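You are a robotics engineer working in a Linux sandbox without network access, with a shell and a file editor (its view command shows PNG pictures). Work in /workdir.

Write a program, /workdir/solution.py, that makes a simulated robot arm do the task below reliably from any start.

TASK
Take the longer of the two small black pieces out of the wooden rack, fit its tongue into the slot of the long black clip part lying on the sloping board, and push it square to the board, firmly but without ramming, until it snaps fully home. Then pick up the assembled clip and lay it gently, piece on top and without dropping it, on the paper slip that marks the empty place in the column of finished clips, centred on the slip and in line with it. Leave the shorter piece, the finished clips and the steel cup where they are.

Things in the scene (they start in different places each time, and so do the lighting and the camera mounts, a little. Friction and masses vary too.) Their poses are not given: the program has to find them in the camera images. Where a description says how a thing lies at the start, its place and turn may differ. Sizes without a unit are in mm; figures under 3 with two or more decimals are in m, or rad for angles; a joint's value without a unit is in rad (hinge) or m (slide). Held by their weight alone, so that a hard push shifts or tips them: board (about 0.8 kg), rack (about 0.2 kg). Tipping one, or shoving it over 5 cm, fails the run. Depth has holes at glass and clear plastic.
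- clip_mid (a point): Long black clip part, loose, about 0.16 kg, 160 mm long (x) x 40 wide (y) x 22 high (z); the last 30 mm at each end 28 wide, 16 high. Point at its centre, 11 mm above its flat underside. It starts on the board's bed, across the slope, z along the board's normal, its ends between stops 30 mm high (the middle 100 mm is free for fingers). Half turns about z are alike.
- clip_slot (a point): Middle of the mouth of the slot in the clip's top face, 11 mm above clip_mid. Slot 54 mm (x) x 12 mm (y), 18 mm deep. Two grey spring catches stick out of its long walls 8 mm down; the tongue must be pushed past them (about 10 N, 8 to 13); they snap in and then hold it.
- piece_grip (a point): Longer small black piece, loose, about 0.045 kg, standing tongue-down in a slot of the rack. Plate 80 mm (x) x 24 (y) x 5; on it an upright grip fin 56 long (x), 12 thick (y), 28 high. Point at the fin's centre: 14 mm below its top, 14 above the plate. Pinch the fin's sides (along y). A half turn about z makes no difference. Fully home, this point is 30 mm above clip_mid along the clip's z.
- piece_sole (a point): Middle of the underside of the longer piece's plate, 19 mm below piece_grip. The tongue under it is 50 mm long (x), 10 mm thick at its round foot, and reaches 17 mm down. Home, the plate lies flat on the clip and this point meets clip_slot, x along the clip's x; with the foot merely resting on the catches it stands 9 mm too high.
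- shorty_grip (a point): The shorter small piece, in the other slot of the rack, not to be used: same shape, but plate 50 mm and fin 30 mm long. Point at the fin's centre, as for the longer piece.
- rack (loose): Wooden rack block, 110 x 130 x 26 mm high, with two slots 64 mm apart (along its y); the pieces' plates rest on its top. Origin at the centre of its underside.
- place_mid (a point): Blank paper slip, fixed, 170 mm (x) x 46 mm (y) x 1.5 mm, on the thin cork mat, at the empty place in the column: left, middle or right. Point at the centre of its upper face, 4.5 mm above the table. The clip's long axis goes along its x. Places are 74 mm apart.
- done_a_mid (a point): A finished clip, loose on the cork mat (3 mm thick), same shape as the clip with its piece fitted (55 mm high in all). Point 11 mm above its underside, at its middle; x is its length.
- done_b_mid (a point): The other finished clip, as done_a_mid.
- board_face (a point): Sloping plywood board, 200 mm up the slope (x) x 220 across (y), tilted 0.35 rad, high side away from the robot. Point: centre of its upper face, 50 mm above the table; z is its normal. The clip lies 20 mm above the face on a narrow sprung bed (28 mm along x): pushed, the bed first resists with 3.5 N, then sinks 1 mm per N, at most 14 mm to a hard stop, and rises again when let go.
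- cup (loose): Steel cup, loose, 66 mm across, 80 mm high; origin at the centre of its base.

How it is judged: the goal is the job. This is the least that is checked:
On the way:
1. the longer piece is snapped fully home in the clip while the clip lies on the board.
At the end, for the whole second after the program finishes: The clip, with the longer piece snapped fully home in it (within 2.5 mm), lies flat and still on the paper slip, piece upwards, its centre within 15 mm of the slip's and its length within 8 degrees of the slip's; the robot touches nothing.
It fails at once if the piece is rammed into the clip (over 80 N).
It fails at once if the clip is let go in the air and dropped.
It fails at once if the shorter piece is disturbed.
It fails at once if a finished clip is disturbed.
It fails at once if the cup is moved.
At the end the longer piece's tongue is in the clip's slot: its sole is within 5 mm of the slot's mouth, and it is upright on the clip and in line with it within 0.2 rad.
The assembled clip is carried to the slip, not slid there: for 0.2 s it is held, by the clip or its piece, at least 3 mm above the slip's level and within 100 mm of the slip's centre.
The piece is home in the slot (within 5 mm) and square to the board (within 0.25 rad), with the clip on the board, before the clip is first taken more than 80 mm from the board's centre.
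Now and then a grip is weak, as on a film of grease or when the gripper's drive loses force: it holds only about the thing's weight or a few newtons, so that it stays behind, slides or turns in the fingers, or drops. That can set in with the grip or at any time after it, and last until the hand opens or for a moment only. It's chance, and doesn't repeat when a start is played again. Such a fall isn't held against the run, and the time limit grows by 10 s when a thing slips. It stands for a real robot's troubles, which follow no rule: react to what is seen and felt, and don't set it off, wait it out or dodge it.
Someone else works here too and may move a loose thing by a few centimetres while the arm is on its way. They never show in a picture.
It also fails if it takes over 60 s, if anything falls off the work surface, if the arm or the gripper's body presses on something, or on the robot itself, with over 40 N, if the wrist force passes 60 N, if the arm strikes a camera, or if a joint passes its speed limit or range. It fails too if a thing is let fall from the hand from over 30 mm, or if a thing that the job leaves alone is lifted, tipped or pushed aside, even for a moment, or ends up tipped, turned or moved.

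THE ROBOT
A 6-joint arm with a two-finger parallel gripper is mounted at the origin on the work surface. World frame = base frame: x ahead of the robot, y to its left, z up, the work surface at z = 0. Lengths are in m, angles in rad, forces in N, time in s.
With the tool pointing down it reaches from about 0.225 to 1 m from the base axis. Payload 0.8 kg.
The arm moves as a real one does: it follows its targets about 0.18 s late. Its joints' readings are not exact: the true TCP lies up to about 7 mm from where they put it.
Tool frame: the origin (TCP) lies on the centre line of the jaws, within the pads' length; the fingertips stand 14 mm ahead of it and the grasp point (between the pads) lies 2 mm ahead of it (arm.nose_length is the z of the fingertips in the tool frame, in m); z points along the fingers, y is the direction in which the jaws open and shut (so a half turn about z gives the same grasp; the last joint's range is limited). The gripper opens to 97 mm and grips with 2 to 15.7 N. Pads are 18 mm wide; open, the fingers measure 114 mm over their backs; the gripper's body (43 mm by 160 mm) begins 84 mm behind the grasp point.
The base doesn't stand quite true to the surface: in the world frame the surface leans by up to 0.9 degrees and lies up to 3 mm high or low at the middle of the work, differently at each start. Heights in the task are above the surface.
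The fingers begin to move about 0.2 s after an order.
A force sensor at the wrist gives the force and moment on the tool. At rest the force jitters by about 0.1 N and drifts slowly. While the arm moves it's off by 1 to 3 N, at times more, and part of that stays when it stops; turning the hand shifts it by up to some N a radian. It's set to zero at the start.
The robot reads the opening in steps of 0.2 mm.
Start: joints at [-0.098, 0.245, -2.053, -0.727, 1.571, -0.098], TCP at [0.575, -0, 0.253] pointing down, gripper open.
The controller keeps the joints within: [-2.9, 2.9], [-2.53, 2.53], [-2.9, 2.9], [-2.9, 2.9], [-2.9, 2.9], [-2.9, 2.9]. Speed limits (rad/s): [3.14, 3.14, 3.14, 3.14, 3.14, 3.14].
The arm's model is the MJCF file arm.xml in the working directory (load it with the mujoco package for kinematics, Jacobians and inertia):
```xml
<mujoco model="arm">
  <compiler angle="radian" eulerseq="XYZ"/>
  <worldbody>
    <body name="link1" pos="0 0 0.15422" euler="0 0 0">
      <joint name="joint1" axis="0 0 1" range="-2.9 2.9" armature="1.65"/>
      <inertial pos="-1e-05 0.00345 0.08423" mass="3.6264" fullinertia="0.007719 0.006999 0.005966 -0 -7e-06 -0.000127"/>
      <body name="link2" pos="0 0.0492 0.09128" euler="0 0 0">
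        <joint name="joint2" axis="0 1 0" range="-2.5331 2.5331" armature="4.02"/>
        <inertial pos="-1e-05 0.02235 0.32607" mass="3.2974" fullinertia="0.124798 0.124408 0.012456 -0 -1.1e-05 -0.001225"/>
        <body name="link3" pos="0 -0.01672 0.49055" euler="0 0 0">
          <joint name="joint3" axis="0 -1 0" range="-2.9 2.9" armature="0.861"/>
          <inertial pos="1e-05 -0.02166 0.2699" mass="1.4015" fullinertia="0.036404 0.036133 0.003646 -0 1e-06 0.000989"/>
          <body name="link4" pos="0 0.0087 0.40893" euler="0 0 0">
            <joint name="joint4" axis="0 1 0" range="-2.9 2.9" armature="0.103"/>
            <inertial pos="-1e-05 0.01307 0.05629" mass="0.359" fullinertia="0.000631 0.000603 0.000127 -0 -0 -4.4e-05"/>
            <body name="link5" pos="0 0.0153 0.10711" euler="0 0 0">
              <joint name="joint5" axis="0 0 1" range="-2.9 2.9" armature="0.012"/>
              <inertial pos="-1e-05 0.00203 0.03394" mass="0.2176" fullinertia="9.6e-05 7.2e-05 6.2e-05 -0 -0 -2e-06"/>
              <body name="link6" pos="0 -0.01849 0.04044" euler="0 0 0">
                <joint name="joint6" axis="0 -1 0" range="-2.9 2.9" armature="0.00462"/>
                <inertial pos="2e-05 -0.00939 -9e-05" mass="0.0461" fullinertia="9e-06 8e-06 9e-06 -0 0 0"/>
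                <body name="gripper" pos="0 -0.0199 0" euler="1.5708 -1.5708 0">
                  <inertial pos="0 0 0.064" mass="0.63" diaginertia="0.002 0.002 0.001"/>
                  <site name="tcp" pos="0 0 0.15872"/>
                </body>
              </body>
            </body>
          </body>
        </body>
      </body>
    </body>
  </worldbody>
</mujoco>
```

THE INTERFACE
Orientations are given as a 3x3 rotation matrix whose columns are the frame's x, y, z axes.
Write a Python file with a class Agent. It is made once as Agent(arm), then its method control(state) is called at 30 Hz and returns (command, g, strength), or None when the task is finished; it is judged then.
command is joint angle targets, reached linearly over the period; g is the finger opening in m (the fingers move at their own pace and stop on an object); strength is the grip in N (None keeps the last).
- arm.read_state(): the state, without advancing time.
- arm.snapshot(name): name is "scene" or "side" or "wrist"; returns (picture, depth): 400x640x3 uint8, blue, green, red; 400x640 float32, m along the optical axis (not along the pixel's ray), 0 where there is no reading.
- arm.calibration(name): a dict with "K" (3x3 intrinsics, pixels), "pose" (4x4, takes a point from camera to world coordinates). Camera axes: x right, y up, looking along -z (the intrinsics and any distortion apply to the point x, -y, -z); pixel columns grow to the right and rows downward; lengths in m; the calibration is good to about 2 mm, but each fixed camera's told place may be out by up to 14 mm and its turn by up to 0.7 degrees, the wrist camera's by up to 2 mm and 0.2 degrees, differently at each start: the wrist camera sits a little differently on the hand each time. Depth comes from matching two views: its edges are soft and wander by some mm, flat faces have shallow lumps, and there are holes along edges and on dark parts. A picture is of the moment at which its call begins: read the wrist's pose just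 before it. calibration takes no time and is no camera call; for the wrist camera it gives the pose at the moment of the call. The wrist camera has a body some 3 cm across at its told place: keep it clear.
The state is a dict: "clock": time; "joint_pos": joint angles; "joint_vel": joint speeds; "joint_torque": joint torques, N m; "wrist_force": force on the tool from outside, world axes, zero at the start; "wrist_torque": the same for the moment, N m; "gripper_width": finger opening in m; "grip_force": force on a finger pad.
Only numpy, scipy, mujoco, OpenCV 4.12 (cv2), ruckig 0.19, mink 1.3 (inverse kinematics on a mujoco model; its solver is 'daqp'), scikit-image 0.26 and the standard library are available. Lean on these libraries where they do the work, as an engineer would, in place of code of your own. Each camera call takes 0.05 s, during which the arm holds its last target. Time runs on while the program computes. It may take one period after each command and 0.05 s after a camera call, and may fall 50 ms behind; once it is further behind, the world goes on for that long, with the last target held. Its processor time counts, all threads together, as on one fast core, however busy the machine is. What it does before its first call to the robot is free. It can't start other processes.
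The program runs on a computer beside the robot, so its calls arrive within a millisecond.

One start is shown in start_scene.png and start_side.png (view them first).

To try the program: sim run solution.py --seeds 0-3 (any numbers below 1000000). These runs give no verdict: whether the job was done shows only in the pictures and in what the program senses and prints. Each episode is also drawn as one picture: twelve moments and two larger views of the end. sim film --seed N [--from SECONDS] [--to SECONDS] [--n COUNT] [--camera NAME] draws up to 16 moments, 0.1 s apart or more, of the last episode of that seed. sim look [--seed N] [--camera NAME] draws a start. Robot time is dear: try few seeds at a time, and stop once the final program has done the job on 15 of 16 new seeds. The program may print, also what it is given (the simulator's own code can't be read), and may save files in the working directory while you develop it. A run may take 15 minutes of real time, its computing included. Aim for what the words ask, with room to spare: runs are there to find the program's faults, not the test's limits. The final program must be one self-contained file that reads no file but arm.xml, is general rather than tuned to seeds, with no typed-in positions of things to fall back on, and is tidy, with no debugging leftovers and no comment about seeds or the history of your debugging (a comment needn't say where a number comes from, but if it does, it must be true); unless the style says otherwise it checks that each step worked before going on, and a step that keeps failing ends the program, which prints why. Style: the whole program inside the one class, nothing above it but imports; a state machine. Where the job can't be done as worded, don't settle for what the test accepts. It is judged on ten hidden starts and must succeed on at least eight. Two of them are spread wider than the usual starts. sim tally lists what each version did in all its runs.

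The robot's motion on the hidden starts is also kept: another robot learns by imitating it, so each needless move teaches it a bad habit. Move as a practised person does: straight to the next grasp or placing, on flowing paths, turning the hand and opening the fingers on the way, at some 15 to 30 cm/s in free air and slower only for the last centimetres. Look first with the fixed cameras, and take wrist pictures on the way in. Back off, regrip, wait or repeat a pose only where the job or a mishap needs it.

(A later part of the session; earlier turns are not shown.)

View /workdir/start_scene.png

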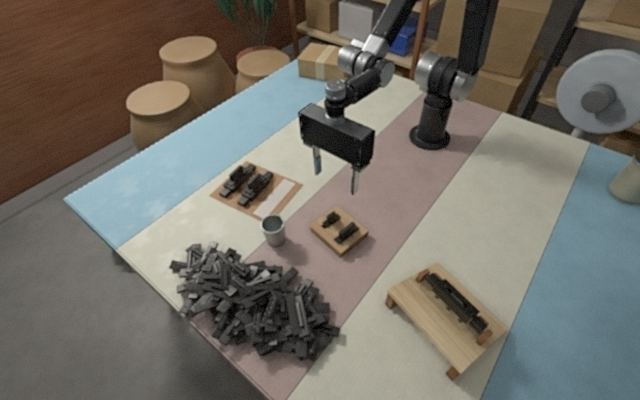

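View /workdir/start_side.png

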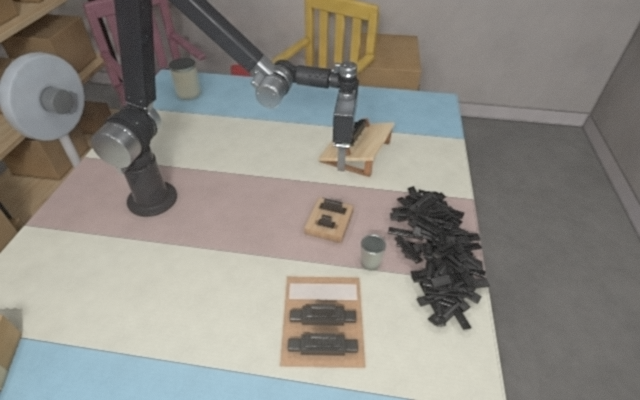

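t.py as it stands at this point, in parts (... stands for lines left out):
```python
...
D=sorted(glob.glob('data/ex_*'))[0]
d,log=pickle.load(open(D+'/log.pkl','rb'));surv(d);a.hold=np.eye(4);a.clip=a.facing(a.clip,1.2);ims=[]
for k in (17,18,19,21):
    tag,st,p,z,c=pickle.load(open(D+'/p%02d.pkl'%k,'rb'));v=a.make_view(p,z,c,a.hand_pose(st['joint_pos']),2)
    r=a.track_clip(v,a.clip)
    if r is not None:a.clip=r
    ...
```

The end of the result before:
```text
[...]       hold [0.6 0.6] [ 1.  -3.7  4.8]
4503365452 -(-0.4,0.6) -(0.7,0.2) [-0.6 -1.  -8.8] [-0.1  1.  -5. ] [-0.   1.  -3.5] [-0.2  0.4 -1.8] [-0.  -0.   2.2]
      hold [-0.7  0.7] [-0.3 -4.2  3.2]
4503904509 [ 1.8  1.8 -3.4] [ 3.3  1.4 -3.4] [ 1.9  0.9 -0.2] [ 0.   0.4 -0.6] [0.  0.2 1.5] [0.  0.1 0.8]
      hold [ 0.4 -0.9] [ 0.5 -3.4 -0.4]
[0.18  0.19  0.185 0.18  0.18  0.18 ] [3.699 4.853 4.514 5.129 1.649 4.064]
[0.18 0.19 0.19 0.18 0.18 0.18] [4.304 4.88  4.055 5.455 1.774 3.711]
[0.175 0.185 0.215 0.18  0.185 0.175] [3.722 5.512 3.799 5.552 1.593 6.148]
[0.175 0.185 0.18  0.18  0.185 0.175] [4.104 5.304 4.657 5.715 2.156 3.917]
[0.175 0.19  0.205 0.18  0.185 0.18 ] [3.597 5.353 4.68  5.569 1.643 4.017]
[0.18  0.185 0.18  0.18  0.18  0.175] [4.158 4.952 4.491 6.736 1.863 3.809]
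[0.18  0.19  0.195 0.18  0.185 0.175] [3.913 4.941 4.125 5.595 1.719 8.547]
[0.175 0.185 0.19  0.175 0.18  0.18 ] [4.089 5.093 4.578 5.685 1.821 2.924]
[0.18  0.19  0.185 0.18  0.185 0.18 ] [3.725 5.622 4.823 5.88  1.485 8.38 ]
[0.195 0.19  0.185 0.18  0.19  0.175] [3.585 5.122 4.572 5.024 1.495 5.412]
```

```bash
cd /workdir; cat > lat.py <<'E'
import pickle,sys,numpy as np
np.set_printoptions(precision=1,suppress=True,linewidth=220,floatmode='fixed',sign=' ')
for D in sys.argv[1:]:
    log,ev=pickle.load(open(D+'/log.pkl','rb'));L=[l for l in log if l['name'] in('carry','press')]
    i=next((i for i,l in enumerate(L) if np.linalg.norm(l['off'][:2])<.008 and i>30),None)
    if i is None: continue
    o=np.array([l['off'] for l in L[i::3]])*1e3
    print(D);print(' z',o[:,2].round().astype(int));print(' x',o[:,0]);print(' y',o[:,1])
E
python lat.py runs/*
```

```text
runs/4311988295
 z [ 51  42  30  26  24  21  18  15  12   9   7   4   1  -1  -4  -8 -10]
 x [ 3.6  3.0 -0.6 -1.2 -1.3 -1.4 -1.6 -0.9 -0.6 -0.4 -0.4 -0.3 -0.2  0.0  0.2  0.2  0.2]
 y [-5.5 -2.8  0.6  1.0  1.7  2.8  3.2  1.6  0.7 -0.0 -0.1 -0.2 -0.3 -0.7 -1.1 -1.0 -1.1]
runs/4312273113
 z [70 53 44 34 28 27 27 26 23 20 16 13 10  8  5  2  0 -3 -7 -9]
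 x [-0.5  0.0  0.9  1.2  0.7  0.5  0.4  0.4  0.1 -0.1 -0.4 -0.6 -0.6 -0.6 -0.6 -0.6 -0.6 -0.6 -0.9 -0.8]
 y [-7.1 -1.2  0.5  1.6  1.6  1.0  0.4 -0.1 -0.1  0.0  0.1  0.2  0.0  0.0  0.1  0.1  0.2  0.2  0.3  0.3]
runs/4482728402
 z [ 79  61  48  30  24  20  16  12   8   5   2  -1  -4  -7  -9 -10 -11 -12]
 x [-1.3  0.9  1.1  1.9  2.5  2.1  1.3  0.6  0.3  0.3  0.2  0.2  0.2  0.2  0.2  0.2  0.2  0.2]
 y [-7.4 -3.4 -0.3  2.0  1.7  0.9  0.3  0.1  0.0 -0.2 -0.5 -1.4 -1.8 -1.7 -1.7 -1.8 -1.8 -1.8]
runs/4484728852
 z [ 78  63  50  34  26  19  15  11   7   4   0  -3  -6  -9 -10 -11 -12 -13 -14]
 x [ 0.4  1.9  4.7  4.2  0.3 -2.3 -2.0 -0.7 -0.3 -0.2 -0.2 -0.0  0.2  0.2  0.2  0.2  0.2  0.2  0.2]
 y [-7.5 -3.8 -0.8  2.6  3.0  2.9  2.2  0.9  0.2  0.1 -0.0 -0.1 -0.1  0.0  0.0 -0.0 -0.0 -0.0 -0.0]
runs/4485479853
 z [ 78  72  52  41  26  22  18  14  11   7   4   1  -2  -5  -8  -9 -10 -11 -12 -13 -13 -14 -15]
 x [-7.4 -2.1  2.9  3.8 -0.3 -1.1 -0.6 -0.2 -0.1  0.0  0.2  0.4  0.7  1.0  1.0  1.0  1.0  1.0  1.0  1.0  1.2  1.2  1.3]
 y [ 0.8  1.9  3.0  3.2  2.3  1.2  0.3 -0.1 -0.2 -0.1 -0.2 -0.6 -1.5 -2.1 -1.8 -1.9 -1.8 -1.8 -1.9 -1.9 -2.4 -2.7 -2.9]
runs/4486815240
 z [40 32 27 26 24 24 23 21 18 14 11  8  4  1 -2]
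 x [ 7.1  4.2 -0.9 -1.6 -1.9 -2.0 -2.0 -1.2 -0.2  0.2  0.1  0.1  0.2  0.3  0.5]
 y [-1.9  0.7  1.0  0.6  1.2  1.2  1.6  1.3  1.1  1.1  0.7  0.1  0.0 -0.1 -0.1]
runs/4497249785
 z [ 73  64  47  35  23  19  15  12   8   5   2  -1  -4  -7  -9 -10 -11]
 x [-2.4 -0.4  1.0  0.9 -0.6 -1.5 -1.1 -0.5 -0.3 -0.1  0.1  0.3  0.8  0.8  0.9  0.9  0.9]
 y [-6.8 -2.3  0.7  3.1  3.9  3.6  2.1  0.8  0.0 -0.1 -0.2 -0.3 -0.2 -0.2 -0.1 -0.2 -0.2]
runs/4498697416
 z [ 78  65  52  34  26  19  15  12   8   5   2  -1  -4  -7  -9 -10 -11 -12]
 x [-2.1 -0.2  1.1  0.8 -0.3 -1.5 -2.0 -1.2 -0.7 -0.4  0.0  0.4  0.9  1.0  1.0  1.0  1.0  1.1]
 y [-5.6 -0.7  2.0  3.5  3.1  2.4  2.0  0.9  0.1  0.0 -0.1 -0.1  0.0 -0.0 -0.0 -0.0 -0.0 -0.0]
runs/4503365452
 z [ 54  44  30  24  19  15  11   7   4   1  -2  -6  -8 -10 -11 -12 -12]
 x [ 1.8  1.5  2.0  2.0  1.1  0.2 -0.1 -0.1 -0.1 -0.1  0.0  0.0  0.1  0.1  0.1  0.1  0.1]
 y [-7.7 -3.7 -0.0  1.6  2.8  2.8  1.5  0.6  0.4  0.3  0.2  0.4  0.4  0.4  0.4  0.4  0.3]
runs/4503904509
 z [ 58  41  32  22  18  14  11   7   4   1  -2  -6  -8  -9 -10 -11 -12 -13]
 x [-3.0 -2.8 -3.0 -1.7 -0.9 -0.4 -0.1  0.0  0.0  0.1  0.1  0.1  0.1  0.1  0.0 -0.0 -0.0 -0.1]
 y [-7.3 -1.7  0.4  3.8  2.7  1.2  0.5 -0.2 -0.4 -0.5 -0.8 -0.7 -0.7 -0.7 -1.1 -1.5 -1.7 -1.9]
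```

```bash
cd /workdir; cp solution.py v1.py; python - <<'E'
old=open('v1.py').read()
def part(a,b): return old[old.index(a):old.index(b)]
new='''from collections import Counter, deque
from itertools import product
from types import SimpleNamespace

import cv2
import mink
import mujoco
import numpy as np
import ruckig
from scipy.optimize import least_squares
from scipy.spatial.transform import Rotation


class Agent:
    """Snaps the longer piece into the clip and lays the assembly on the paper slip.

    A state machine: each state is a generator that yields once per control period and returns
    the next state and, if a check failed, the reason.

        survey -> fetch -> grip -> carry -> press -> deliver -> lay -> withdraw
        after a mishap: regrip, relook, search, stand_up

    Poses are 4x4 matrices with z up. The hand's frame is the tool's, turned over about x.
    The hand's path is the sum of two jerk-limited motions: an anchor, which goes from one contact
    pose to the next, and a lift above it. Overlapping them rounds the corners.
    """

    PERIOD = 1 / 30
    SUBSTEP = 1 / 60
    MAX_RETRIES = 4

    # Shapes are boxes, (centre, half sizes), about piece_grip, clip_mid or place_mid.
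    FIN = ((0, 0, 0), (.028, .006, .014))
    PLATE = ((0, 0, -.0165), (.040, .012, .0025))
    PIECE = (FIN, PLATE, ((0, 0, -.0275), (.025, .004, .0085)))
    CLIP = (((0, 0, 0), (.050, .020, .011)), ((0, 0, -.003), (.080, .014, .008)))
    ASSEMBLY = (FIN, PLATE, ((0, 0, -.030), (.050, .020, .011)), ((0, 0, -.033), (.080, .014, .008)))
    SLIP = (((0, 0, -.00075), (.085, .023, .00075)),)
    FIN_TOP = .014
    SOLE = .019
    GRIP_OVER_CLIP = .030
    GRIP_OVER_BASE = .041
    RACK_TOP = .026
    BOARD_TILT = .35
    CLIP_OVER_BOARD = .031
    SLIP_TOP = .0045
    PLACE_PITCH = .074

    GRIP = 15.7
    FIRM_GRIP = 12.
    OPEN = .042
    OPEN_FOR_ENDS = .076
    HAND_OVER_GRIP = .0035
    FAST = .22
    WOOD = .085  # least warmth, (red - blue) / sum, of wood and cork

    # How to come down on each thing. The descent begins when the anchor is within `lead`, waits at
    # the height `gate` unless lined up within `margin`, slows from `speed` to `creep` at `slow_from`
    # and stops at `end`. Wrist pictures are taken from `sight` away down to the height `blind`.
    ONTO_PIECE = SimpleNamespace(lead=.15, gate=.040, margin=.006, speed=FAST, slow_from=.012, creep=.07,
                                 end=0., sight=.19, blind=.034, stays_visible=True)
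    ONTO_CLIP = SimpleNamespace(lead=.05, gate=.036, margin=.003, speed=.12, slow_from=.032, creep=.04,
                                end=-.010, sight=.19, blind=.026, stays_visible=True)
    ONTO_SLIP = SimpleNamespace(lead=.05, gate=.065, margin=.012, speed=.16, slow_from=.003, creep=.008,
                                end=-.008, sight=.22, blind=.065, stays_visible=False)

    def __init__(self, arm):
        cv2.setNumThreads(1)
        self.arm = arm
        self.model = mujoco.MjModel.from_xml_path("arm.xml")
        self.measured = mink.Configuration(self.model)
        self.commanded = mink.Configuration(self.model)
        self.task = mink.FrameTask("tcp", "site", position_cost=1., orientation_cost=.3)
        self.limits = [mink.ConfigurationLimit(self.model)]
        self.flip = np.diag([1., -1., -1., 1.])

        self.state = self.now = self.hand = None
        self.forces = deque(maxlen=8)
        self.anchor = self.lift = self.goal = self.final_descent = self.path_time = None
        self.opening = .097
        self.last_look = 0.

        self.table = self.piece = self.rack_place = self.clip = self.slip = None
        self.finished_places = []
        self.hold = None  # the piece's pose in the hand
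        self.fin = None  # the fin's x, z and pitch in the hand when `hold` was measured
        self.jaw_middle = 0.  # y of the gripped fin as the wrist camera sees it
        self.slid = self.assembled = self.strayed = False

        self.retries = Counter()
        self.running = self.survey()

    def control(self, state):
        self.state, self.now = state, state["clock"]
        self.hand = self.hand_pose(state["joint_pos"])
        self.forces.append(np.array(state["wrist_force"]))
        if self.anchor is None:
            self.start_motion()
        while True:
            try:
                next(self.running)
                return self.drive(), self.opening, self.GRIP
            except StopIteration as end:
                following, trouble = end.value
            if following is None:
                print(f"Stopping: {trouble}." if trouble else "Done: the assembled clip lies on the slip.")
                return None
            if trouble:
                self.retries[following] += 1
                if self.retries[following] > self.MAX_RETRIES:
                    print(f"Stopping after {self.MAX_RETRIES} retries: {trouble}.")
                    return None
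                print(f"{self.now:.1f} s: {trouble}; going to '{following.__name__}'.")
            self.running = following()

    # ------------------------------------------------------------------ states

    def survey(self):
        """Find the board, the rack and the slip with the fixed cameras."""
        wrist = self.look("wrist")
        self.table = self.find_table(wrist)
        if self.table is None:
            yield from self.wait(.3)
            return self.survey, "cannot see the table"
        fixed = self.look_fixed()
        self.clip = self.find_board(fixed)
        self.piece = self.find_rack([wrist, *fixed])
        self.slip, self.finished_places = self.find_slip(fixed)
        missing = [name for name in ("clip", "piece", "slip") if getattr(self, name) is None]
        if missing:
            yield from self.wait(.3)
            return self.survey, "cannot see the " + " or the ".join(missing)
        seen = self.track_piece(wrist, self.piece)
        if seen is not None:
            self.piece = seen
        self.path_time = self.arm.read_state()["clock"]
        return self.fetch, None

    def fetch(self):
        """Bring the open fingers down around the fin."""
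        self.opening = self.OPEN
        self.hold = self.shift(z=-self.HAND_OVER_GRIP)
        self.piece = self.facing(self.piece, self.azimuth(self.piece))
        self.rebase(self.piece)
        track = self.track_loose if self.strayed else self.track_piece
        if not (yield from self.approach("piece", track, np.eye(4), self.ONTO_PIECE)):
            return self.search if self.strayed else self.relook, "cannot line up with the piece"
        if not self.strayed:
            self.rack_place = self.piece
        if not (yield from self.reach_down(.009)):
            return self.search, "the fingers struck something"
        return self.grip, None

    def grip(self):
        """Close on the fin and measure how it sits between the fingers."""
        if not (yield from self.close(.012)):
            return self.search, "the fingers missed the fin"
        if self.state["grip_force"] < self.FIRM_GRIP:
            return self.regrip, "the grip is weak"
        view = self.look("wrist")
        self.fin = self.fin_in_hand(view)
        if self.fin is None:
            return self.search, "cannot see the fin between the fingers"
        x, z, pitch = self.fin
        self.hold, self.slid = self.shift(x, self.jaw_middle, z, pitch=pitch), False
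        if not self.strayed and not self.assembled:
            seen = self.fit_outline(view, view.hand @ self.hold, (self.PLATE,), turn=False)
            if seen is not None:
                self.hold = np.linalg.inv(view.hand) @ seen
                self.jaw_middle = self.hold[1, 3]
        return self.deliver if self.assembled else self.carry, None

    def carry(self):
        """Take the piece to just above the slot, camera leading."""
        lead = np.copysign(.5, self.azimuth(self.clip) - self.azimuth(self.rack_place))
        self.clip = self.facing(self.clip, self.azimuth(self.clip) + lead)
        seat = self.shift(z=self.GRIP_OVER_CLIP)
        yield from self.lift_off(.09, self.clip @ seat)
        arrived = yield from self.approach("clip", self.track_clip, seat, self.ONTO_CLIP)
        if self.emptied():
            return self.search, "the piece slipped from the fingers"
        if not arrived:
            return self.relook, "cannot line up with the clip"
        return self.press, None

    def press(self):
        """Push along the board's normal until the force says firm and the camera says home."""
        yield from self.until(lambda: self.offset()[2] < .0175, 1.)
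        if self.emptied():
            return self.search, "the piece slipped from the fingers"
        rest = np.median(self.forces, axis=0)

        def push():
            return (self.forces[-1] - rest) @ self.clip[:3, 2]

        yield from self.until(lambda: self.offset()[2] < .010 or push() > 6.5, 1.)
        if push() > 6.5:
            return self.carry, "the tongue struck the rim of the slot"
        # In a weak grip the piece slides up until the fingertips bear on its plate.
        deepest = -.020 + self.hold[2, 3]
        for firm in (14., 20.):
            self.descend(.04, slow_from=-.011, creep=.010, end=deepest)
            yield from self.until(lambda: push() > firm + 7 or push() > firm and self.offset()[2] < -.009
                                  or self.lift_now() < deepest + .0001, 3.5)
            self.set_lift(self.lift_now(), .04)
            if self.emptied():
                return self.search, "the piece slipped from the fingers"
            view = self.look("wrist")
            self.follow_hold(view)
            if self.is_home(view, .002):
                self.assembled, self.piece = True, self.clip @ self.shift(z=self.GRIP_OVER_CLIP)
                if self.slid or self.state["grip_force"] < self.FIRM_GRIP:
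                    return self.regrip, "the grip is too weak to carry the clip"
                return self.deliver, None
        return self.carry, "the piece did not snap home"

    def deliver(self):
        """Lift the assembly by its fin and take it down towards the slip."""
        lead = np.copysign(.3, self.azimuth(self.clip) - self.azimuth(self.slip))
        self.slip = self.facing(self.slip, self.azimuth(self.slip) + lead)
        seat = self.shift(z=self.GRIP_OVER_BASE)
        view = yield from self.lift_off(.095, self.slip @ seat)
        if not self.emptied() and not self.is_home(view, .005):
            self.assembled = False
            return self.carry, "the clip did not come up with the piece"
        arrived = yield from self.approach("slip", self.track_slip, seat, self.ONTO_SLIP)
        if self.emptied():
            return self.search, "the clip slipped from the fingers"
        if not arrived:
            return self.relook, "cannot line up with the slip"
        return self.lay, None

    def lay(self):
        """Feel for the slip, then let go."""
        touched = yield from self.touch_down(.0045, 3.)
        if self.emptied():
            return self.search, "the clip slipped from the fingers"
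        if not touched:
            return self.relook, "felt no slip under the clip"
        self.piece = self.hand @ self.hold
        yield from self.release(self.OPEN)
        return self.withdraw, None

    def withdraw(self):
        """Back away and check the result."""
        self.set_lift(.07, self.FAST)
        yield from self.until(lambda: self.offset()[2] > .06, 1.5)
        seen = self.track_loose(self.look("wrist"), self.piece)
        if seen is None or not self.is_placed(seen):
            return self.search, "the clip is not seen squarely on the slip"
        return None, None

    def regrip(self):
        """Let the thing rest where it lies, open the fingers and centre them on the fin again."""
        self.rebase(self.piece)
        self.set_lift(0., .05)
        yield from self.until(lambda: self.offset()[2] > -.004, 1.)
        self.opening = .03
        yield from self.until(lambda: self.state["gripper_width"] > .015, 1.)
        self.hold = self.shift(0., self.jaw_middle, -self.HAND_OVER_GRIP)
        self.aim_at(self.piece)
        yield from self.until(lambda: self.state["gripper_width"] > .026, 1.)
        return self.grip, None

    def relook(self):
        """Draw back towards the base for a clear view, and find the goal afresh."""
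        self.set_lift(.13, self.FAST)
        yield from self.until(lambda: self.offset()[2] > .09, 1.5)
        back = self.to_pose(self.anchor.given.current_position)
        back[:2, 3] *= 1 - .09 / np.linalg.norm(back[:2, 3])
        self.aim(back, self.goal[:3, 2])
        yield from self.settle()
        if self.opening > 0:
            return self.survey, None
        if self.assembled:
            return self.deliver, None
        clip = self.find_board(self.look_fixed())
        if clip is not None:
            self.clip = clip
        return self.carry, None

    def search(self):
        """Look down from above the place where the piece or the assembly was lost."""
        self.strayed = True
        lost_at = self.hand[:3, 3]
        self.set_lift(.15, self.FAST)
        yield from self.until(lambda: self.lift_now() > .06, 1.)
        self.opening = .09
        anchor = self.anchor.given.current_position
        lookout = self.shift(*lost_at[:2], max(anchor[2], .04), anchor[3]) @ self.shift(x=-.03)
        self.aim(lookout, lookout[:3, 2])
        yield from self.settle()
        found = self.find_loose(self.look("wrist"), lost_at)
        if found is None:
            return self.search, "cannot find the " + ("clip" if self.assembled else "piece")
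        self.piece = found
        if self.assembled and self.is_placed(found):
            return None, None
        return self.fetch if self.is_upright(found) else self.stand_up, None

    def stand_up(self):
        """Pinch a fallen thing by its fin's ends and set it upright: a piece in the rack, a clip where it is."""
        plan = self.plan_standing_up()
        if plan is None:
            return None, "the fallen part lies where the hand has no room to stand it up"
        self.hold, upright = plan
        self.opening = self.OPEN_FOR_ENDS
        self.rebase(self.piece)
        self.aim_at(self.piece)
        yield from self.until(lambda: self.anchor_left() < .02, 5.)
        self.descend(.15, slow_from=.025, creep=.04, end=0.)
        if not (yield from self.reach_down(.003)):
            return self.search, "the fingers struck something"
        if not (yield from self.close(.056)):
            return self.search, "the fingers missed the fin's ends"
        height = .027 if self.assembled else .10
        self.set_lift(height, self.FAST)
        yield from self.until(lambda: self.offset()[2] > .6 * height, 1.5)
        self.aim_at(upright)
        yield from self.until(lambda: self.anchor_left() < .002 or self.emptied(), 6.)
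        self.descend(.12, slow_from=.024, creep=.018, end=-.006)
        yield from self.touch_down(.022, 4.)
        if self.emptied():
            return self.search, "the part slipped from the fingers"
        yield from self.release(self.OPEN_FOR_ENDS)
        return self.search, "the part had fallen over and was stood up"

    # ------------------------------------------------------------------ steps and checks

    def until(self, condition, seconds):
        deadline = self.now + seconds
        while not condition():
            if self.now > deadline:
                return False
            yield
        return True

    def wait(self, seconds):
        yield from self.until(lambda: False, seconds)

    def settle(self):
        yield from self.until(lambda: np.linalg.norm(self.offset() - [0, 0, *self.lift.given.target_position]) < .006
                              and self.anchor_left() < .002, 5.)

    def approach(self, name, track, seat, way):
        """Head for a seat on the named thing, correcting the aim with each wrist picture."""
        steady = passing = False
        self.aim_at(getattr(self, name) @ seat)
        deadline = self.now + 6.
        while self.now < deadline and not self.emptied():
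            offset = self.offset()
            away = np.linalg.norm(offset[:2])
            if away < way.sight and self.now - self.last_look > .22:
                view = self.look("wrist")
                if self.opening == 0:
                    self.follow_hold(view)
                seen = track(view, getattr(self, name))
                if seen is not None:
                    steady = np.linalg.norm(self.local(seen, getattr(self, name)[:3, 3])) < way.margin
                    setattr(self, name, seen)
                elif way.stays_visible and not passing:
                    steady = False
                self.aim_at(getattr(self, name) @ seat)
            funnel = way.margin + .003 * passing + .2 * max(offset[2] - way.blind, 0)
            if steady and self.anchor_left() < way.margin and away < funnel:
                if not passing:
                    self.descend(way.speed, way.slow_from, way.creep, way.end)
                    passing = True
                if offset[2] < way.blind:
                    return True
            elif passing or self.anchor_left() < way.lead:
                self.set_lift(way.gate, way.speed)
                passing = False
            yield
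        return False

    def reach_down(self, height):
        """Follow the descent under way to a height; false if something stops the fingers."""
        rest = np.median(self.forces, axis=0)
        yield from self.until(lambda: self.offset()[2] < height or (self.forces[-1] - rest)[2] > 8, 3.)
        return self.offset()[2] < height

    def touch_down(self, feel_from, force):
        """Follow the descent under way until the load meets its support, and stop there."""
        yield from self.until(lambda: self.offset()[2] < feel_from or self.emptied()
                              or self.forces[-1][2] - self.forces[0][2] > 8, 2.5)
        rest = np.median(self.forces, axis=0)
        touched = yield from self.until(lambda: (self.forces[-1] - rest)[2] > force or self.emptied(), 2.2)
        self.set_lift(self.offset()[2], .03)
        return touched

    def close(self, width):
        """Close the fingers; true if they stop on something of the expected width."""
        self.opening = 0.
        yield from self.until(lambda: self.state["grip_force"] > self.FIRM_GRIP, .9)
        self.gripped_width = self.state["gripper_width"]
        return abs(self.gripped_width - width) < .003

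    def release(self, opening):
        self.opening = opening
        yield from self.until(lambda: self.state["gripper_width"] > self.gripped_width + .001, 1.)

    def lift_off(self, height, towards):
        """Rise, bend towards the next seat, and return a picture of the load once it is in the air."""
        self.set_lift(height, self.FAST)
        start = self.hand[2, 3] - self.offset()[2]
        yield from self.until(lambda: self.lift_now() > .04, 1.)
        self.aim_at(towards)
        yield from self.until(lambda: self.hand[2, 3] > start + .035 or self.emptied(), .6)
        view = self.look("wrist")
        self.follow_hold(view)
        return view

    def emptied(self):
        return self.opening == 0 and self.state["gripper_width"] < self.gripped_width - .003

    def follow_hold(self, view):
        """Keep `hold` true if the fin has slid or turned between the fingers."""
        fin = self.fin_in_hand(view)
        if fin is not None and (np.abs(fin - self.fin) > (.002, .0012, .03)).any():
            x, z, pitch = self.fin = fin
            self.hold, self.slid = self.shift(x, self.jaw_middle, z, pitch=pitch), True

    def is_home(self, view, tolerance):
        """Whether the clip's near end is as close under the held piece as it is once snapped."""
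        centre, half = self.ASSEMBLY[-1]
        x, y, z = self.local(view.hand @ self.hold, view.points).T
        end = (np.abs(x - .065) < .009) & (np.abs(y) < .009)
        return end.sum() >= 10 and centre[2] + half[2] - np.median(z[end]) < tolerance

    def is_upright(self, pose):
        return pose[2, 2] > np.cos(.6)

    def is_placed(self, assembly):
        on_slip = np.linalg.inv(self.slip @ self.shift(z=self.GRIP_OVER_BASE)) @ assembly
        return np.linalg.norm(on_slip[:3, 3]) < .009 and abs(on_slip[1, 0]) < .08 and on_slip[2, 2] > .98

    def plan_standing_up(self):
        """A slanting pinch on the fin's ends, and an upright pose, that both leave the hand room."""
        wrist = self.look("wrist")
        near = wrist.points[self.local(self.table, wrist.points)[:, 2] < .13]
        near = near[self.distance(self.local(self.piece, near), self.loose_shape()) > .005]
        around = np.vstack([near, *(view.points[view.points[:, 2] < .13] for view in self.look_fixed())])
        lying = self.piece = self.piece if self.piece[2, 1] > 0 else self.piece @ self.shift(yaw=np.pi)
        if self.assembled:
            under = self.local(self.table, self.world(lying, np.array([0, 0, -self.GRIP_OVER_CLIP])))
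            uprights = [self.table @ self.shift(*under[:2], max(under[2] - .020, 0) + self.GRIP_OVER_BASE,
                                                np.arctan2(lying[1, 0], lying[0, 0]))]
        else:
            uprights = [self.rack_place, self.rack_place @ self.shift(yaw=np.pi)]
        roll = np.arctan2(lying[2, 1], lying[2, 2])
        bulk = (((0, 0, .112), (.0215, .080, .030)), ((.069, .005, .139), (.018, .018, .018)),
                ((0, 0, .19), (.035, .035, .05)))
        fingers = tuple(((0, side * (self.OPEN_FOR_ENDS / 2 + .004), .034), (.009, .0045, .048)) for side in (-1, 1))

        def blocked(hand, points, boxes, gap):
            points = self.local(hand, points[np.abs(points - hand[:3, 3]).max(axis=1) < .26])
            return (self.distance(points, boxes) < gap).sum() > 8

        for slant, camera_side, upright in product((.8, .65, .5), (1, -1), uprights):
            lean = roll - slant
            # The fingertips' corners keep 3 mm from the plate and reach nearly across the fin.
            pinch = self.shift(0., .014 * np.sin(lean) + .009 * np.cos(lean) - (.009 if self.assembled else .0045),
                               .014 * np.cos(lean) + .009 * np.sin(lean) + .003 - self.FIN_TOP)
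            pinch[:3, :3] = Rotation.from_euler("XZ", [-lean, camera_side * np.pi / 2]).as_matrix()
            hands = lying @ pinch, upright @ pinch
            if (not blocked(hands[0], near, fingers, 0.) and not any(blocked(hand, around, bulk, .008) for hand in hands)
                    and all(self.reachable(hand) for hand in hands)):
                return np.linalg.inv(pinch), upright
        return None

    # ------------------------------------------------------------------ motion

    def profile(self, position, speed, acceleration, jerk):
        given = ruckig.InputParameter(len(position))
        given.current_position = given.target_position = position
        given.max_velocity, given.max_acceleration, given.max_jerk = speed, acceleration, jerk
        given.synchronization = ruckig.Synchronization.Phase
        return SimpleNamespace(given=given, result=ruckig.OutputParameter(len(position)),
                               generator=ruckig.Ruckig(len(position), self.SUBSTEP))

    def start_motion(self):
        """The anchor's coordinates are x, y, z, yaw, the hand's lean (2) and the lift's lean (2)."""
        self.commanded.update(self.state["joint_pos"])
        self.anchor = self.profile(self.to_vector(self.hand) + [0., 0.], [.24] * 3 + [1.5] + [.8] * 4,
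                                   [.7] * 3 + [4.] + [2.] * 4, [5.] * 3 + [25.] + [15.] * 4)
        self.lift = self.profile([0.], [self.FAST], [.8], [6.])
        self.aim(self.hand, [0., 0., 1.])
        self.path_time = self.now

    def drive(self):
        """Advance the path to the end of this period, making up for camera calls; return its joint angles."""
        due = self.arm.read_state()["clock"] + self.PERIOD
        for _ in range(int(np.clip(round((due - self.path_time) / self.SUBSTEP), 2, 5))):
            for part in (self.anchor, self.lift):
                part.generator.update(part.given, part.result)
                part.result.pass_to_input(part.given)
            if self.final_descent and self.lift_now() <= self.final_descent.slow_from:
                self.set_lift(self.final_descent.end, self.final_descent.creep)
        self.path_time = due
        pose = self.to_pose(self.anchor.given.current_position)
        pose[:3, 3] += self.lift_now() * self.lift_direction()
        self.solve(self.commanded, pose)
        return self.commanded.q

    def solve(self, configuration, hand):
        self.task.set_target(mink.SE3.from_matrix(hand @ self.flip))
        for _ in range(3):
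            step = mink.solve_ik(configuration, [self.task], 1., "daqp", 1e-6, limits=self.limits)
            configuration.integrate_inplace(step, 1.)

    def reachable(self, hand):
        """Whether the arm gets there clear of its joint limits, the wrist's singularity and the table."""
        trial = mink.Configuration(self.model, self.commanded.q)
        for vector in np.linspace(self.to_vector(self.hand), self.to_vector(hand), 10):
            self.solve(trial, self.to_pose(vector))
        return (np.linalg.norm(self.task.compute_error(trial)) < .001 and np.abs(trial.q).max() < 2.8
                and np.sin(trial.q[4]) > .3 and trial.data.body("link4").xpos[2] > .075)

    def aim(self, hand, up):
        lean = self.leaning(up)
        self.goal = self.shift(*hand[:3, 3])
        self.goal[:3, :3] = lean.as_matrix()
        self.anchor.given.target_position = self.to_vector(hand) + list(lean.as_rotvec()[:2])

    def aim_at(self, piece):
        """Aim the hand so that the piece it holds, or is to hold, has this pose."""
        self.aim(piece @ np.linalg.inv(self.hold), piece[:3, 2] if self.is_upright(piece) else [0., 0., 1.])

    def rebase(self, piece):
        """Without moving the hand, trade anchor for lift so that the anchor is level with a piece."""
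        up, vector = self.lift_direction(), self.anchor.given.current_position
        drop = (vector[2] - (piece @ np.linalg.inv(self.hold))[2, 3]) / up[2]
        vector[:3] = np.array(vector[:3]) - drop * up
        self.anchor.given.current_position = vector
        self.lift.given.current_position = [self.lift_now() + drop]
        self.aim(self.to_pose(vector), up)
        self.set_lift(self.lift_now(), self.FAST)

    def set_lift(self, height, speed):
        given = self.lift.given
        given.target_position, given.target_velocity = [height], [0.]
        given.max_velocity = [max(speed, abs(given.current_velocity[0]))]
        self.final_descent = None

    def descend(self, speed, slow_from, creep, end):
        """Go down briskly, pass one height at a creeping speed and keep that to the end."""
        if self.lift_now() < slow_from + .0015:
            self.set_lift(end, creep)
        else:
            self.set_lift(slow_from, speed)
            self.lift.given.target_velocity = [-creep]
            self.final_descent = SimpleNamespace(slow_from=slow_from, creep=creep, end=end)

    def lift_now(self):
        return self.lift.given.current_position[0]

    def lift_direction(self):
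        return Rotation.from_rotvec([*self.anchor.given.current_position[6:], 0.]).apply([0., 0., 1.])

    def anchor_left(self):
        """How far the anchor has yet to go; a radian counts as 4 cm."""
        left = np.subtract(self.anchor.given.target_position, self.anchor.given.current_position)
        return np.linalg.norm(left[:6] * [1, 1, 1, .04, .04, .04])

    def offset(self):
        """Where the hand is, seen from its goal: two sideways errors and a height."""
        return self.local(self.goal, self.hand[:3, 3])

    def hand_pose(self, joints):
        self.measured.update(joints)
        return self.measured.get_transform_frame_to_world("tcp", "site").as_matrix() @ self.flip

'''+part("    # ------------------------------------------------------------------ geometry","    # ------------------------------------------------------------------ pictures")+'''    @staticmethod
    def distance(points, boxes):
        """Signed distance from points to a set of boxes."""
        centres, halves = np.transpose(boxes, (1, 0, 2))
        beyond = np.abs(points[:, None] - centres) - halves
        return (np.linalg.norm(np.maximum(beyond, 0), axis=2) + np.minimum(beyond.max(axis=2), 0)).min(axis=1)

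    def fit_solid(self, guess, points, boxes):
        """Move a set of boxes until its surface lies on the points."""
        points = self.local(guess, points[::1 + len(points) // 250])

        def misses(move):
            return self.distance((points - move[:3]) @ Rotation.from_rotvec(move[3:]).as_matrix(), boxes)

        move = least_squares(misses, np.zeros(6), x_scale=[.005] * 3 + [.2] * 3, loss="soft_l1",
                             f_scale=.001, ftol=1e-3, max_nfev=20).x
        change = self.shift(*move[:3])
        change[:3, :3] = Rotation.from_rotvec(move[3:]).as_matrix()
        return guess @ change

    # ------------------------------------------------------------------ pictures

    def look(self, name):
        hand = self.hand_pose(self.arm.read_state()["joint_pos"])
        calibration = self.arm.calibration(name)
        picture, depth = self.arm.snapshot(name)
        self.last_look = self.now
        return self.make_view(picture, depth, calibration, hand, 2 if name == "wrist" else 1)

    def make_view(self, picture, depth, calibration, hand, stride):
        """A picture with its depth readings as world points, each marked if it is wood or cork."""
        blue, green, red = cv2.split(picture.astype(np.float32))
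        view = SimpleNamespace(hand=hand, depth=depth, K=np.array(calibration["K"]),
                               pose=np.array(calibration["pose"]) @ self.flip,
                               grey=.114 * blue + .587 * green + .299 * red,
                               warmth=(red - blue) / (red + green + blue + 20))
        rows, columns = np.multiply(np.nonzero(depth[::stride, ::stride]), stride)
        rays = np.c_[columns, rows, np.ones(len(rows))] @ np.linalg.inv(view.K).T
        view.points = self.world(view.pose, rays * depth[rows, columns, None])
        view.wood = (view.warmth[rows, columns] > self.WOOD) & (view.grey[rows, columns] > 35)
        return view

    def look_fixed(self):
        views = [self.levelled(self.look(name)) for name in ("scene", "side")]
        return [view for view in views if view is not None]

    def levelled(self, view):
        """Crop a fixed camera's view to the arm's reach and lay its table on the wrist camera's."""
        x, y, z = view.points.T
        keep = (x > .15) & (x < .95) & (np.abs(y) < .68) & (np.abs(z) < .2)
        view.points, view.wood = view.points[keep], view.wood[keep]
        table = self.find_table(view)
        if table is None:
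            return None
        change = self.table @ np.linalg.inv(table)
        view.pose, view.points = change @ view.pose, self.world(change, view.points)
        return view

'''+part("    def project(self","    # ------------------------------------------------------------------ finding things")+'''    def agreement(self, view, pose, boxes):
        """Share of the pixels that a set of boxes would cover whose depth is as it would be."""
        centres, halves = np.transpose(boxes, (1, 0, 2))
        rows, columns = np.multiply(np.nonzero(view.depth[::3, ::3]), 3)
        middle, far = self.project(view, pose[:3, 3])
        close = np.hypot(columns - middle[0], rows - middle[1]) < .1 * view.K[0, 0] / far
        rows, columns = rows[close], columns[close]
        rays = np.c_[columns, rows, np.ones(len(rows))] @ (pose[:3, :3].T @ view.pose[:3, :3] @ np.linalg.inv(view.K)).T
        eye = self.local(pose, view.pose[:3, 3])
        low, high = ((centres + side * halves - eye) / (rays[:, None] + 1e-12) for side in (-1, 1))
        enter, leave = np.minimum(low, high).max(axis=2), np.maximum(low, high).min(axis=2)
        behind = view.depth[rows, columns] - np.where(enter < leave, enter, np.inf).min(axis=1)
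        behind = behind[behind > -.04]
        return np.mean(np.abs(behind) < .003) if len(behind) > 30 else 0.

    # ------------------------------------------------------------------ finding things from afar

    def find_table(self, view):
        return self.fit_plane(self.shift(x=.55), view.points[~view.wood], (.05, .015, .008, .004, .003))

    def find_board(self, views):
        """The clip's rough pose, from the sloping face under it."""
        for view in views:
            points = self.local(self.table, view.points[view.wood])
            for group in self.clusters(points[points[:, 2] > .014], .008)[:3]:
                group = group[group[:, 2] > self.RACK_TOP + .008]
                if len(group) < 200:
                    continue
                slope = np.linalg.lstsq(np.c_[group[:, :2], np.ones(len(group))], group[:, 2], rcond=None)[0]
                guess = self.shift(*np.median(group, axis=0), np.arctan2(slope[1], slope[0]), -self.BOARD_TILT)
                face = self.fit_plane(guess, group, (.03, .012, .007, .004))
                if face is None or abs(np.arccos(face[2, 2]) - self.BOARD_TILT) > .08:
                    continue
                clip, seen = self.match_clip(view, self.table @ face)
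                if seen > .25:
                    return clip
        return None

    def find_rack(self, views):
        """A first guess of the piece's pose: over the middle of the rack."""
        for view in views:
            points = view.points[view.wood]
            if self.clip is not None:
                points = points[np.abs(self.local(self.clip, points)[:, :2]).max(axis=1) > .12]
            points = self.local(self.table, points)
            for group in self.clusters(points[np.abs(points[:, 2] - self.RACK_TOP) < .007], .008):
                centre, size, angle = cv2.minAreaRect(group[:, :2].astype(np.float32))
                if min(size) > .085 and max(size) < .16 and len(group) > 300:
                    yaw = np.radians(angle + (90 if size[0] > size[1] else 0))
                    pose = self.table @ self.shift(*centre, self.RACK_TOP + self.SOLE, yaw)
                    return self.facing(pose, self.azimuth(pose))
        return None

    def find_slip(self, views):
        """The slip's rough pose, and where from it the two finished clips lie."""
        plane = self.table @ self.shift(z=self.SLIP_TOP)
        slip, places, best = None, [], .8
        for view in views:
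            evidence = self.paper(self.plan_view(view, plane, .7, .005))
            change, inner, outer = self.match(evidence, .005, [(.087, .025)], .007, np.arange(0, np.pi, .06))
            if inner + outer > best:
                slip, best = plane @ change, inner + outer
                x, y, z = self.local(slip, view.points).T
                raised = y[(np.abs(x) < .06) & (z > .015) & (z < .06)]
                steps = sorted((-2, -1, 1, 2), key=lambda n: np.sum(np.abs(raised - n * self.PLACE_PITCH) < .02))
                places = [self.world(slip, np.array([0, n * self.PLACE_PITCH, 0])) - slip[:3, 3] for n in steps[2:]]
        return slip, places

    def find_loose(self, view, near):
        """The full pose of the dropped piece or assembly, however it lies."""
        if not self.assembled:
            clip = self.track_clip(view, self.clip)
            if clip is not None:
                self.clip = clip
        shape = self.loose_shape()
        length = 2 * max(half[0] for _, half in shape)
        middle = np.average([centre for centre, _ in shape], axis=0, weights=[np.prod(half) for _, half in shape])
        best, best_score = None, .5
        for group in self.clusters(self.loose_points(view), .003):
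            centre = group.mean(axis=0)
            along = np.linalg.svd(group - centre, full_matrices=False)[2][0]
            low, high = np.percentile((group - centre) @ along, [.5, 99.5])
            if not .75 < (high - low) / length < 1.3 or np.linalg.norm((centre - near)[:2]) > .22:
                continue
            level = self.shift(*(centre + along * (low + high) / 2 - [0, 0, .006]),
                               np.arctan2(along[1], along[0]), -np.arcsin(along[2]))
            for roll in np.arange(8) * np.pi / 4:
                guess = level.copy()
                guess[:3, :3] = level[:3, :3] @ Rotation.from_euler("x", roll).as_matrix()
                pose = self.fit_solid(guess @ self.shift(*-middle), group, shape)
                explained = np.mean(np.abs(self.distance(self.local(pose, group), shape)) < .002)
                score = explained * self.agreement(view, pose, shape)
                if score > best_score:
                    best, best_score = pose, score
        return best

    # ------------------------------------------------------------------ following things with the wrist camera

    def wood_near(self, view, pose, reach):
        points = view.points[view.wood]
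        return points[np.abs(self.local(pose, points)[:, :2]).max(axis=1) < reach]

    def track_piece(self, view, guess):
        """The longer piece in the rack: its fin by depth, then its plate's outline."""
        rack = self.fit_plane(guess @ self.shift(z=-self.SOLE), self.wood_near(view, guess, .11),
                              (.012, .005, .003, .0015))
        if rack is None:
            return None
        top = rack @ self.shift(z=self.SOLE + self.FIN_TOP)
        height = self.plan_view(view, top, .125, .002).height
        evidence = 1. * (np.abs(height) < .005) - (height < -.008)
        # Only fins over the rack count: those of the finished clips are as long and as high.
        spots = self.local(rack, self.wood_near(view, rack, .16))
        spots = np.round(spots[np.abs(spots[:, 2]) < .003, :2] / .002).astype(np.int32) + len(height) // 2
        over_rack = cv2.fillConvexPoly(np.zeros(height.shape, np.uint8), cv2.convexHull(spots), 1)
        evidence[(over_rack == 0) & (evidence > 0)] = 0
        for turns in (np.arange(-.18, .19, .06), np.arange(-1.5, 1.6, .1)):
            change, inner, outer = self.match(evidence, .002, [self.FIN[1][:2]], .006, turns)
            if inner > .6 and outer > .3:
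                return self.fit_outline(view, top @ change @ self.shift(z=-self.FIN_TOP), (self.PLATE,))
        return None

    def match_clip(self, view, face):
        """The clip lying across a sloping face, to a few mm, and how much of it was seen."""
        up = face[:3, :3].T @ self.table[:3, 2]
        top = face @ self.shift(z=self.CLIP_OVER_BOARD + .008, yaw=np.arctan(-up[0] / up[1]))
        plan = self.plan_view(view, top, .17, .002)
        evidence = 1. * ((np.abs(plan.height) < .006) & (plan.warmth < self.WOOD)) - (plan.height < -.007)
        change, inner, outer = self.match(evidence, .002, [half[:2] for _, half in self.CLIP], .008, (0.,))
        return top @ change @ self.shift(z=-.008), inner if outer > .2 else 0.

    def track_clip(self, view, guess):
        face = self.fit_plane(guess @ self.shift(z=-self.CLIP_OVER_BOARD), self.wood_near(view, guess, .12),
                              (.025, .008, .004, .002, .0015))
        if face is None:
            return None
        rough, seen = self.match_clip(view, face)
        if seen < .1:
            return None
        exact = self.fit_outline(view, rough, self.CLIP)
        return rough if exact is None and seen > .35 else exact

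    def paper(self, plan):
        """+1 on paper, -1 on cork, 0 on anything that stands higher."""
        evidence = np.clip((self.WOOD - plan.warmth) / .04, -1, 1)
        return np.where((np.abs(plan.height) < .009) & (plan.grey > 45), evidence, 0)

    def track_slip(self, view, guess):
        mat = self.fit_plane(guess @ self.shift(z=-.0015), self.wood_near(view, guess, .15),
                             (.012, .005, .002, .0015))
        if mat is None:
            return None
        top = mat @ self.shift(z=.0015)
        change, inner, outer = self.match(self.paper(self.plan_view(view, top, .14, .002)), .002,
                                          [self.SLIP[0][1][:2]], .006, np.arange(-.08, .09, .04))
        if inner < .5 or outer < .25:
            return None
        exact = self.fit_outline(view, top @ change, self.SLIP)
        return top @ change if exact is None and inner > .8 else exact

    def loose_shape(self):
        return self.ASSEMBLY if self.assembled else self.PIECE

    def loose_points(self, view):
        """Points above the table that are neither wood, nor the hand, nor a clip that lies in its place."""
        points = view.points[~view.wood]
        table = self.fit_plane(self.table, points, (.008, .004, .002))
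        points = points[self.local(self.table if table is None else table, points)[:, 2] > .007]
        points = points[self.local(view.hand, points)[:, 2] < -.018]
        if not self.assembled:
            return points[self.distance(self.local(self.clip, points), self.CLIP) > .004]
        for place in self.finished_places:
            beside = np.abs(self.local(self.slip, points - place)[:, :2])
            points = points[(beside > (.088, .027)).any(axis=1)]
        return points

    def track_loose(self, view, guess):
        shape, points = self.loose_shape(), self.loose_points(view)
        points = points[self.distance(self.local(guess, points), shape) < .008]
        if len(points) < 80:
            return None
        pose = self.fit_solid(guess, points, shape)
        return pose if self.agreement(view, pose, shape) > .6 else None

    def fin_in_hand(self, view):
        """The fin's x, z and pitch between the fingers, from the depth along its top."""
        x, y, z = self.local(view.hand, view.points).T
        strip = (np.abs(y - self.jaw_middle) < .0035) & (np.abs(x) < .05) & (z > -.025) & (z < .035)
        x, z = x[strip], z[strip]
        over_fin = np.abs(x) < .03
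        if over_fin.sum() < 60:
            return None
        levels = (x * np.sin(pitch) + z * np.cos(pitch) for pitch in np.arange(-.6, .61, .04))
        top = max((np.abs(level - np.median(level[over_fin])) < .0015 for level in levels), key=np.sum)
        if top.sum() < 60:
            return None
        slope, level = np.polyfit(x[top], z[top], 1)
        middle = np.percentile(x[np.abs(z - slope * x - level) < .002], [.5, 99.5]).mean()
        pitch = -np.arctan(slope)
        return np.array([middle - self.FIN_TOP * np.sin(pitch),
                         level + slope * middle - self.FIN_TOP * np.cos(pitch), pitch])
'''
a=new.index("    def to_vector(self, pose, near_yaw)");b=new.index("    def to_pose")
new=new[:a]+'''    def to_vector(self, pose):
        """Position, yaw and lean. Yaw is wrapped about the arm's direction, as the last joint's range is."""
        lean, azimuth = self.leaning(pose[:3, 2]), self.azimuth(pose)
        heading = lean.inv().apply(pose[:3, 0])
        yaw = azimuth + (np.arctan2(heading[1], heading[0]) - azimuth + np.pi) % (2 * np.pi) - np.pi
        return [*pose[:3, 3], yaw, *lean.as_rotvec()[:2]]

'''+new[b:]
new=new.replace("[*vector[4:], 0.]","[*vector[4:6], 0.]").replace("        self.opening = .097\n","        self.opening = self.gripped_width = .097\n")
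open('solution.py','w').write(new)
E
cat > off.py <<'E'
import pickle,glob,time,numpy as np,cv2,sys
from solution import Agent
np.set_printoptions(precision=0,suppress=True,linewidth=220)
a=Agent(None)
def s(T): return None if T is None else np.array(a.to_vector(T))*1e3
def load(D,k):
    n,nm,st,p,z,c=pickle.load(open(D+'/p%02d.pkl'%k,'rb'));return a.make_view(p,z,c,a.hand_pose(st['joint_pos']),2 if n=='wrist' else 1)
def surv(D):
    t=time.process_time();w=load(D,0);a.table=a.find_table(w);fx=[a.levelled(load(D,k)) for k in (1,2)]
    a.clip=a.find_board(fx);a.piece=a.find_rack([w,*fx]);a.slip,a.finished_places=a.find_slip(fx);p=a.track_piece(w,a.piece);t=time.process_time()-t
    return t,fx,p
if __name__=='__main__':
  for D in sys.argv[1:]:
    t,fx,p=surv(D);log,ev=pickle.load(open(D+'/log.pkl','rb'))
    C,S,P=[[r for t,i,n,r in ev if n==k and r is not None][-1] for k in('track_clip','track_slip','track_piece')]
    e=lambda A,B:None if A is None else (A[:3,3]-B[:3,3])*1e3
    print(D,'%.2f'%t,'clip',e(a.clip,C),e(a.find_board(fx[1:]),C),'piece',e(p,P),'rack',e(a.find_rack(fx),P),'slip',e(a.slip,S),np.array(a.finished_places)[:,1]*1e3)
    a.assembled=True;a.slip=S;v=load(D,len(glob.glob(D+'/p*.pkl'))-1);t=time.process_time();r=a.track_loose(v,S@a.shift(z=.041));t1=time.process_time();f=a.find_loose(v,S[:3,3])
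    print('     end %.3f %.3f'%(t1-t,time.process_time()-t1),[x is not None and (s(np.linalg.inv(S)@x),round(float(a.agreement(v,x,a.ASSEMBLY)),2)) for x in (r,f)])
    a.assembled=False;v=load(D,4);f=a.find_loose(v,P[:3,3]);print('     rack',f is not None and (s(np.linalg.inv(P)@f),a.agreement(v,f,a.PIECE)))
E
OMP_NUM_THREADS=1 OPENBLAS_NUM_THREADS=1 python off.py runs/*
```

```text
runs/4311988295 0.19 clip [14.  5.  1.] None piece [-0.  0. -2.] rack [ 20. -28.  -2.] slip [10. -8.  0.] [ -73. -147.]
     end 0.014 0.111 [(array([-0., -1., 42., -1.,  9.,  1.]), 0.82), (array([   -1.,    -1.,    42., -3148.,    11.,     1.]), 0.83)]
     rack (array([   0.,    1.,   -2., 3110.,   15.,   -1.]), np.float64(0.8225806451612904))
runs/4312273113 0.19 clip [4. 7. 1.] [-10.  -3.   3.] piece [-1.  0. -3.] rack [-7. 35. -2.] slip [1. 1. 0.] [145.  72.]
     end 0.015 0.112 [(array([  1.,  -1.,  42., -10.,   5.,  -0.]), 0.84), (array([    1.,    -1.,    42., -3148.,     4.,    -0.]), 0.85)]
     rack (array([   -1.,    -0.,    -3., -3135.,   -24.,    -7.]), np.float64(0.8524590163934426))
runs/4482728402 0.16 clip [3. 4. 2.] None piece [-3.  2. -2.] rack [  1. -28.  -1.] slip [ 0. -1.  1.] [ -73. -147.]
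     end 0.014 0.125 [(array([-0., -0., 42., -7., 14., -0.]), 0.87), (array([   -0.,    -1.,    42., -3134.,     4.,    -0.]), 0.86)]
     rack (array([  -3.,    1.,   -2., 3144.,   -0.,   -8.]), np.float64(0.846441947565543))
runs/4484728852 0.16 clip [13.  8.  3.] None piece [-1.  1. -1.] rack [ 4. 34. -1.] slip [14. -1.  1.] [ 73. -73.]
     end 0.014 0.120 [(array([-1., -0., 42.,  2.,  1.,  1.]), 0.85), (array([   -1.,    -0.,    42., -3146.,    -3.,    -1.]), 0.86)]
     rack (array([   0.,    1.,   -1., 3094.,   11.,    6.]), np.float64(0.7450199203187251))
runs/4485479853 0.16 clip [10.  0.  1.] None piece [-0.  0. -1.] rack [  7. -32.  -1.] slip [ 0. -2.  1.] [147.  73.]
     end 0.014 0.109 [(array([-0.,  0., 42., -3.,  1.,  3.]), 0.84), False]
     rack False
runs/4486815240 0.17 clip [ 5. 19.  3.] [17.  4.  2.] piece None rack [ 4. 48. -0.] slip [23. 13.  1.] [ 74. -74.]
     end 0.013 0.121 [(array([-1., -0., 41.,  2.,  3.,  1.]), 0.83), (array([   -1.,    -0.,    41., -3144.,     0.,     1.]), 0.82)]
     rack (array([   -1.,    -1.,    -1., -3138.,    -2.,    -3.]), np.float64(0.7395833333333334))
runs/4497249785 0.16 clip [17.  7.  2.] None piece [-1.  0. -1.] rack [  0. -22.  -1.] slip [13. 10.  1.] [ 73. -73.]
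     end 0.016 0.115 [(array([ 0., -0., 41.,  0.,  8.,  0.]), 0.87), (array([   -0.,    -0.,    42., -3139.,     6.,     1.]), 0.87)]
     rack (array([   -2.,    -0.,    -1., -3143.,    -4.,    -0.]), np.float64(0.8755760368663594))
runs/4498697416 0.17 clip [ 3. 12.  2.] None piece [-1.  1. -2.] rack [  1. -22.  -1.] slip [-1.  5.  1.] [ -73. -147.]
     end 0.013 0.114 [(array([-1., -0., 42., -8.,  7., -1.]), 0.86), (array([   -1.,    -0.,    42., -3146.,     7.,     0.]), 0.87)]
     rack (array([  -2.,    1.,   -2., 3122.,   -4.,    0.]), np.float64(0.7755102040816326))
runs/4503365452 0.16 clip [25.  2.  1.] [  8. -27.   4.] piece [-2. -0. -2.] rack [  9. -32.  -1.] slip [  8. -15.   1.] [ -73. -145.]
     end 0.013 0.118 [(array([  0.,  -0.,  42., -11.,   5.,  -1.]), 0.84), False]
     rack (array([   -3.,    -0.,    -2., -3129.,     5.,     4.]), np.float64(0.8931034482758621))
runs/4503904509 0.17 clip [ 2. 13.  1.] None piece [-0. -0. -2.] rack [-9. 41. -2.] slip [-0. 12.  1.] [148.  74.]
     end 0.015 0.113 [(array([  0.,  -1.,  42., -10.,   8.,  -1.]), 0.84), (array([    1.,    -1.,    42., -3146.,     8.,     3.]), 0.85)]
     rack False
```

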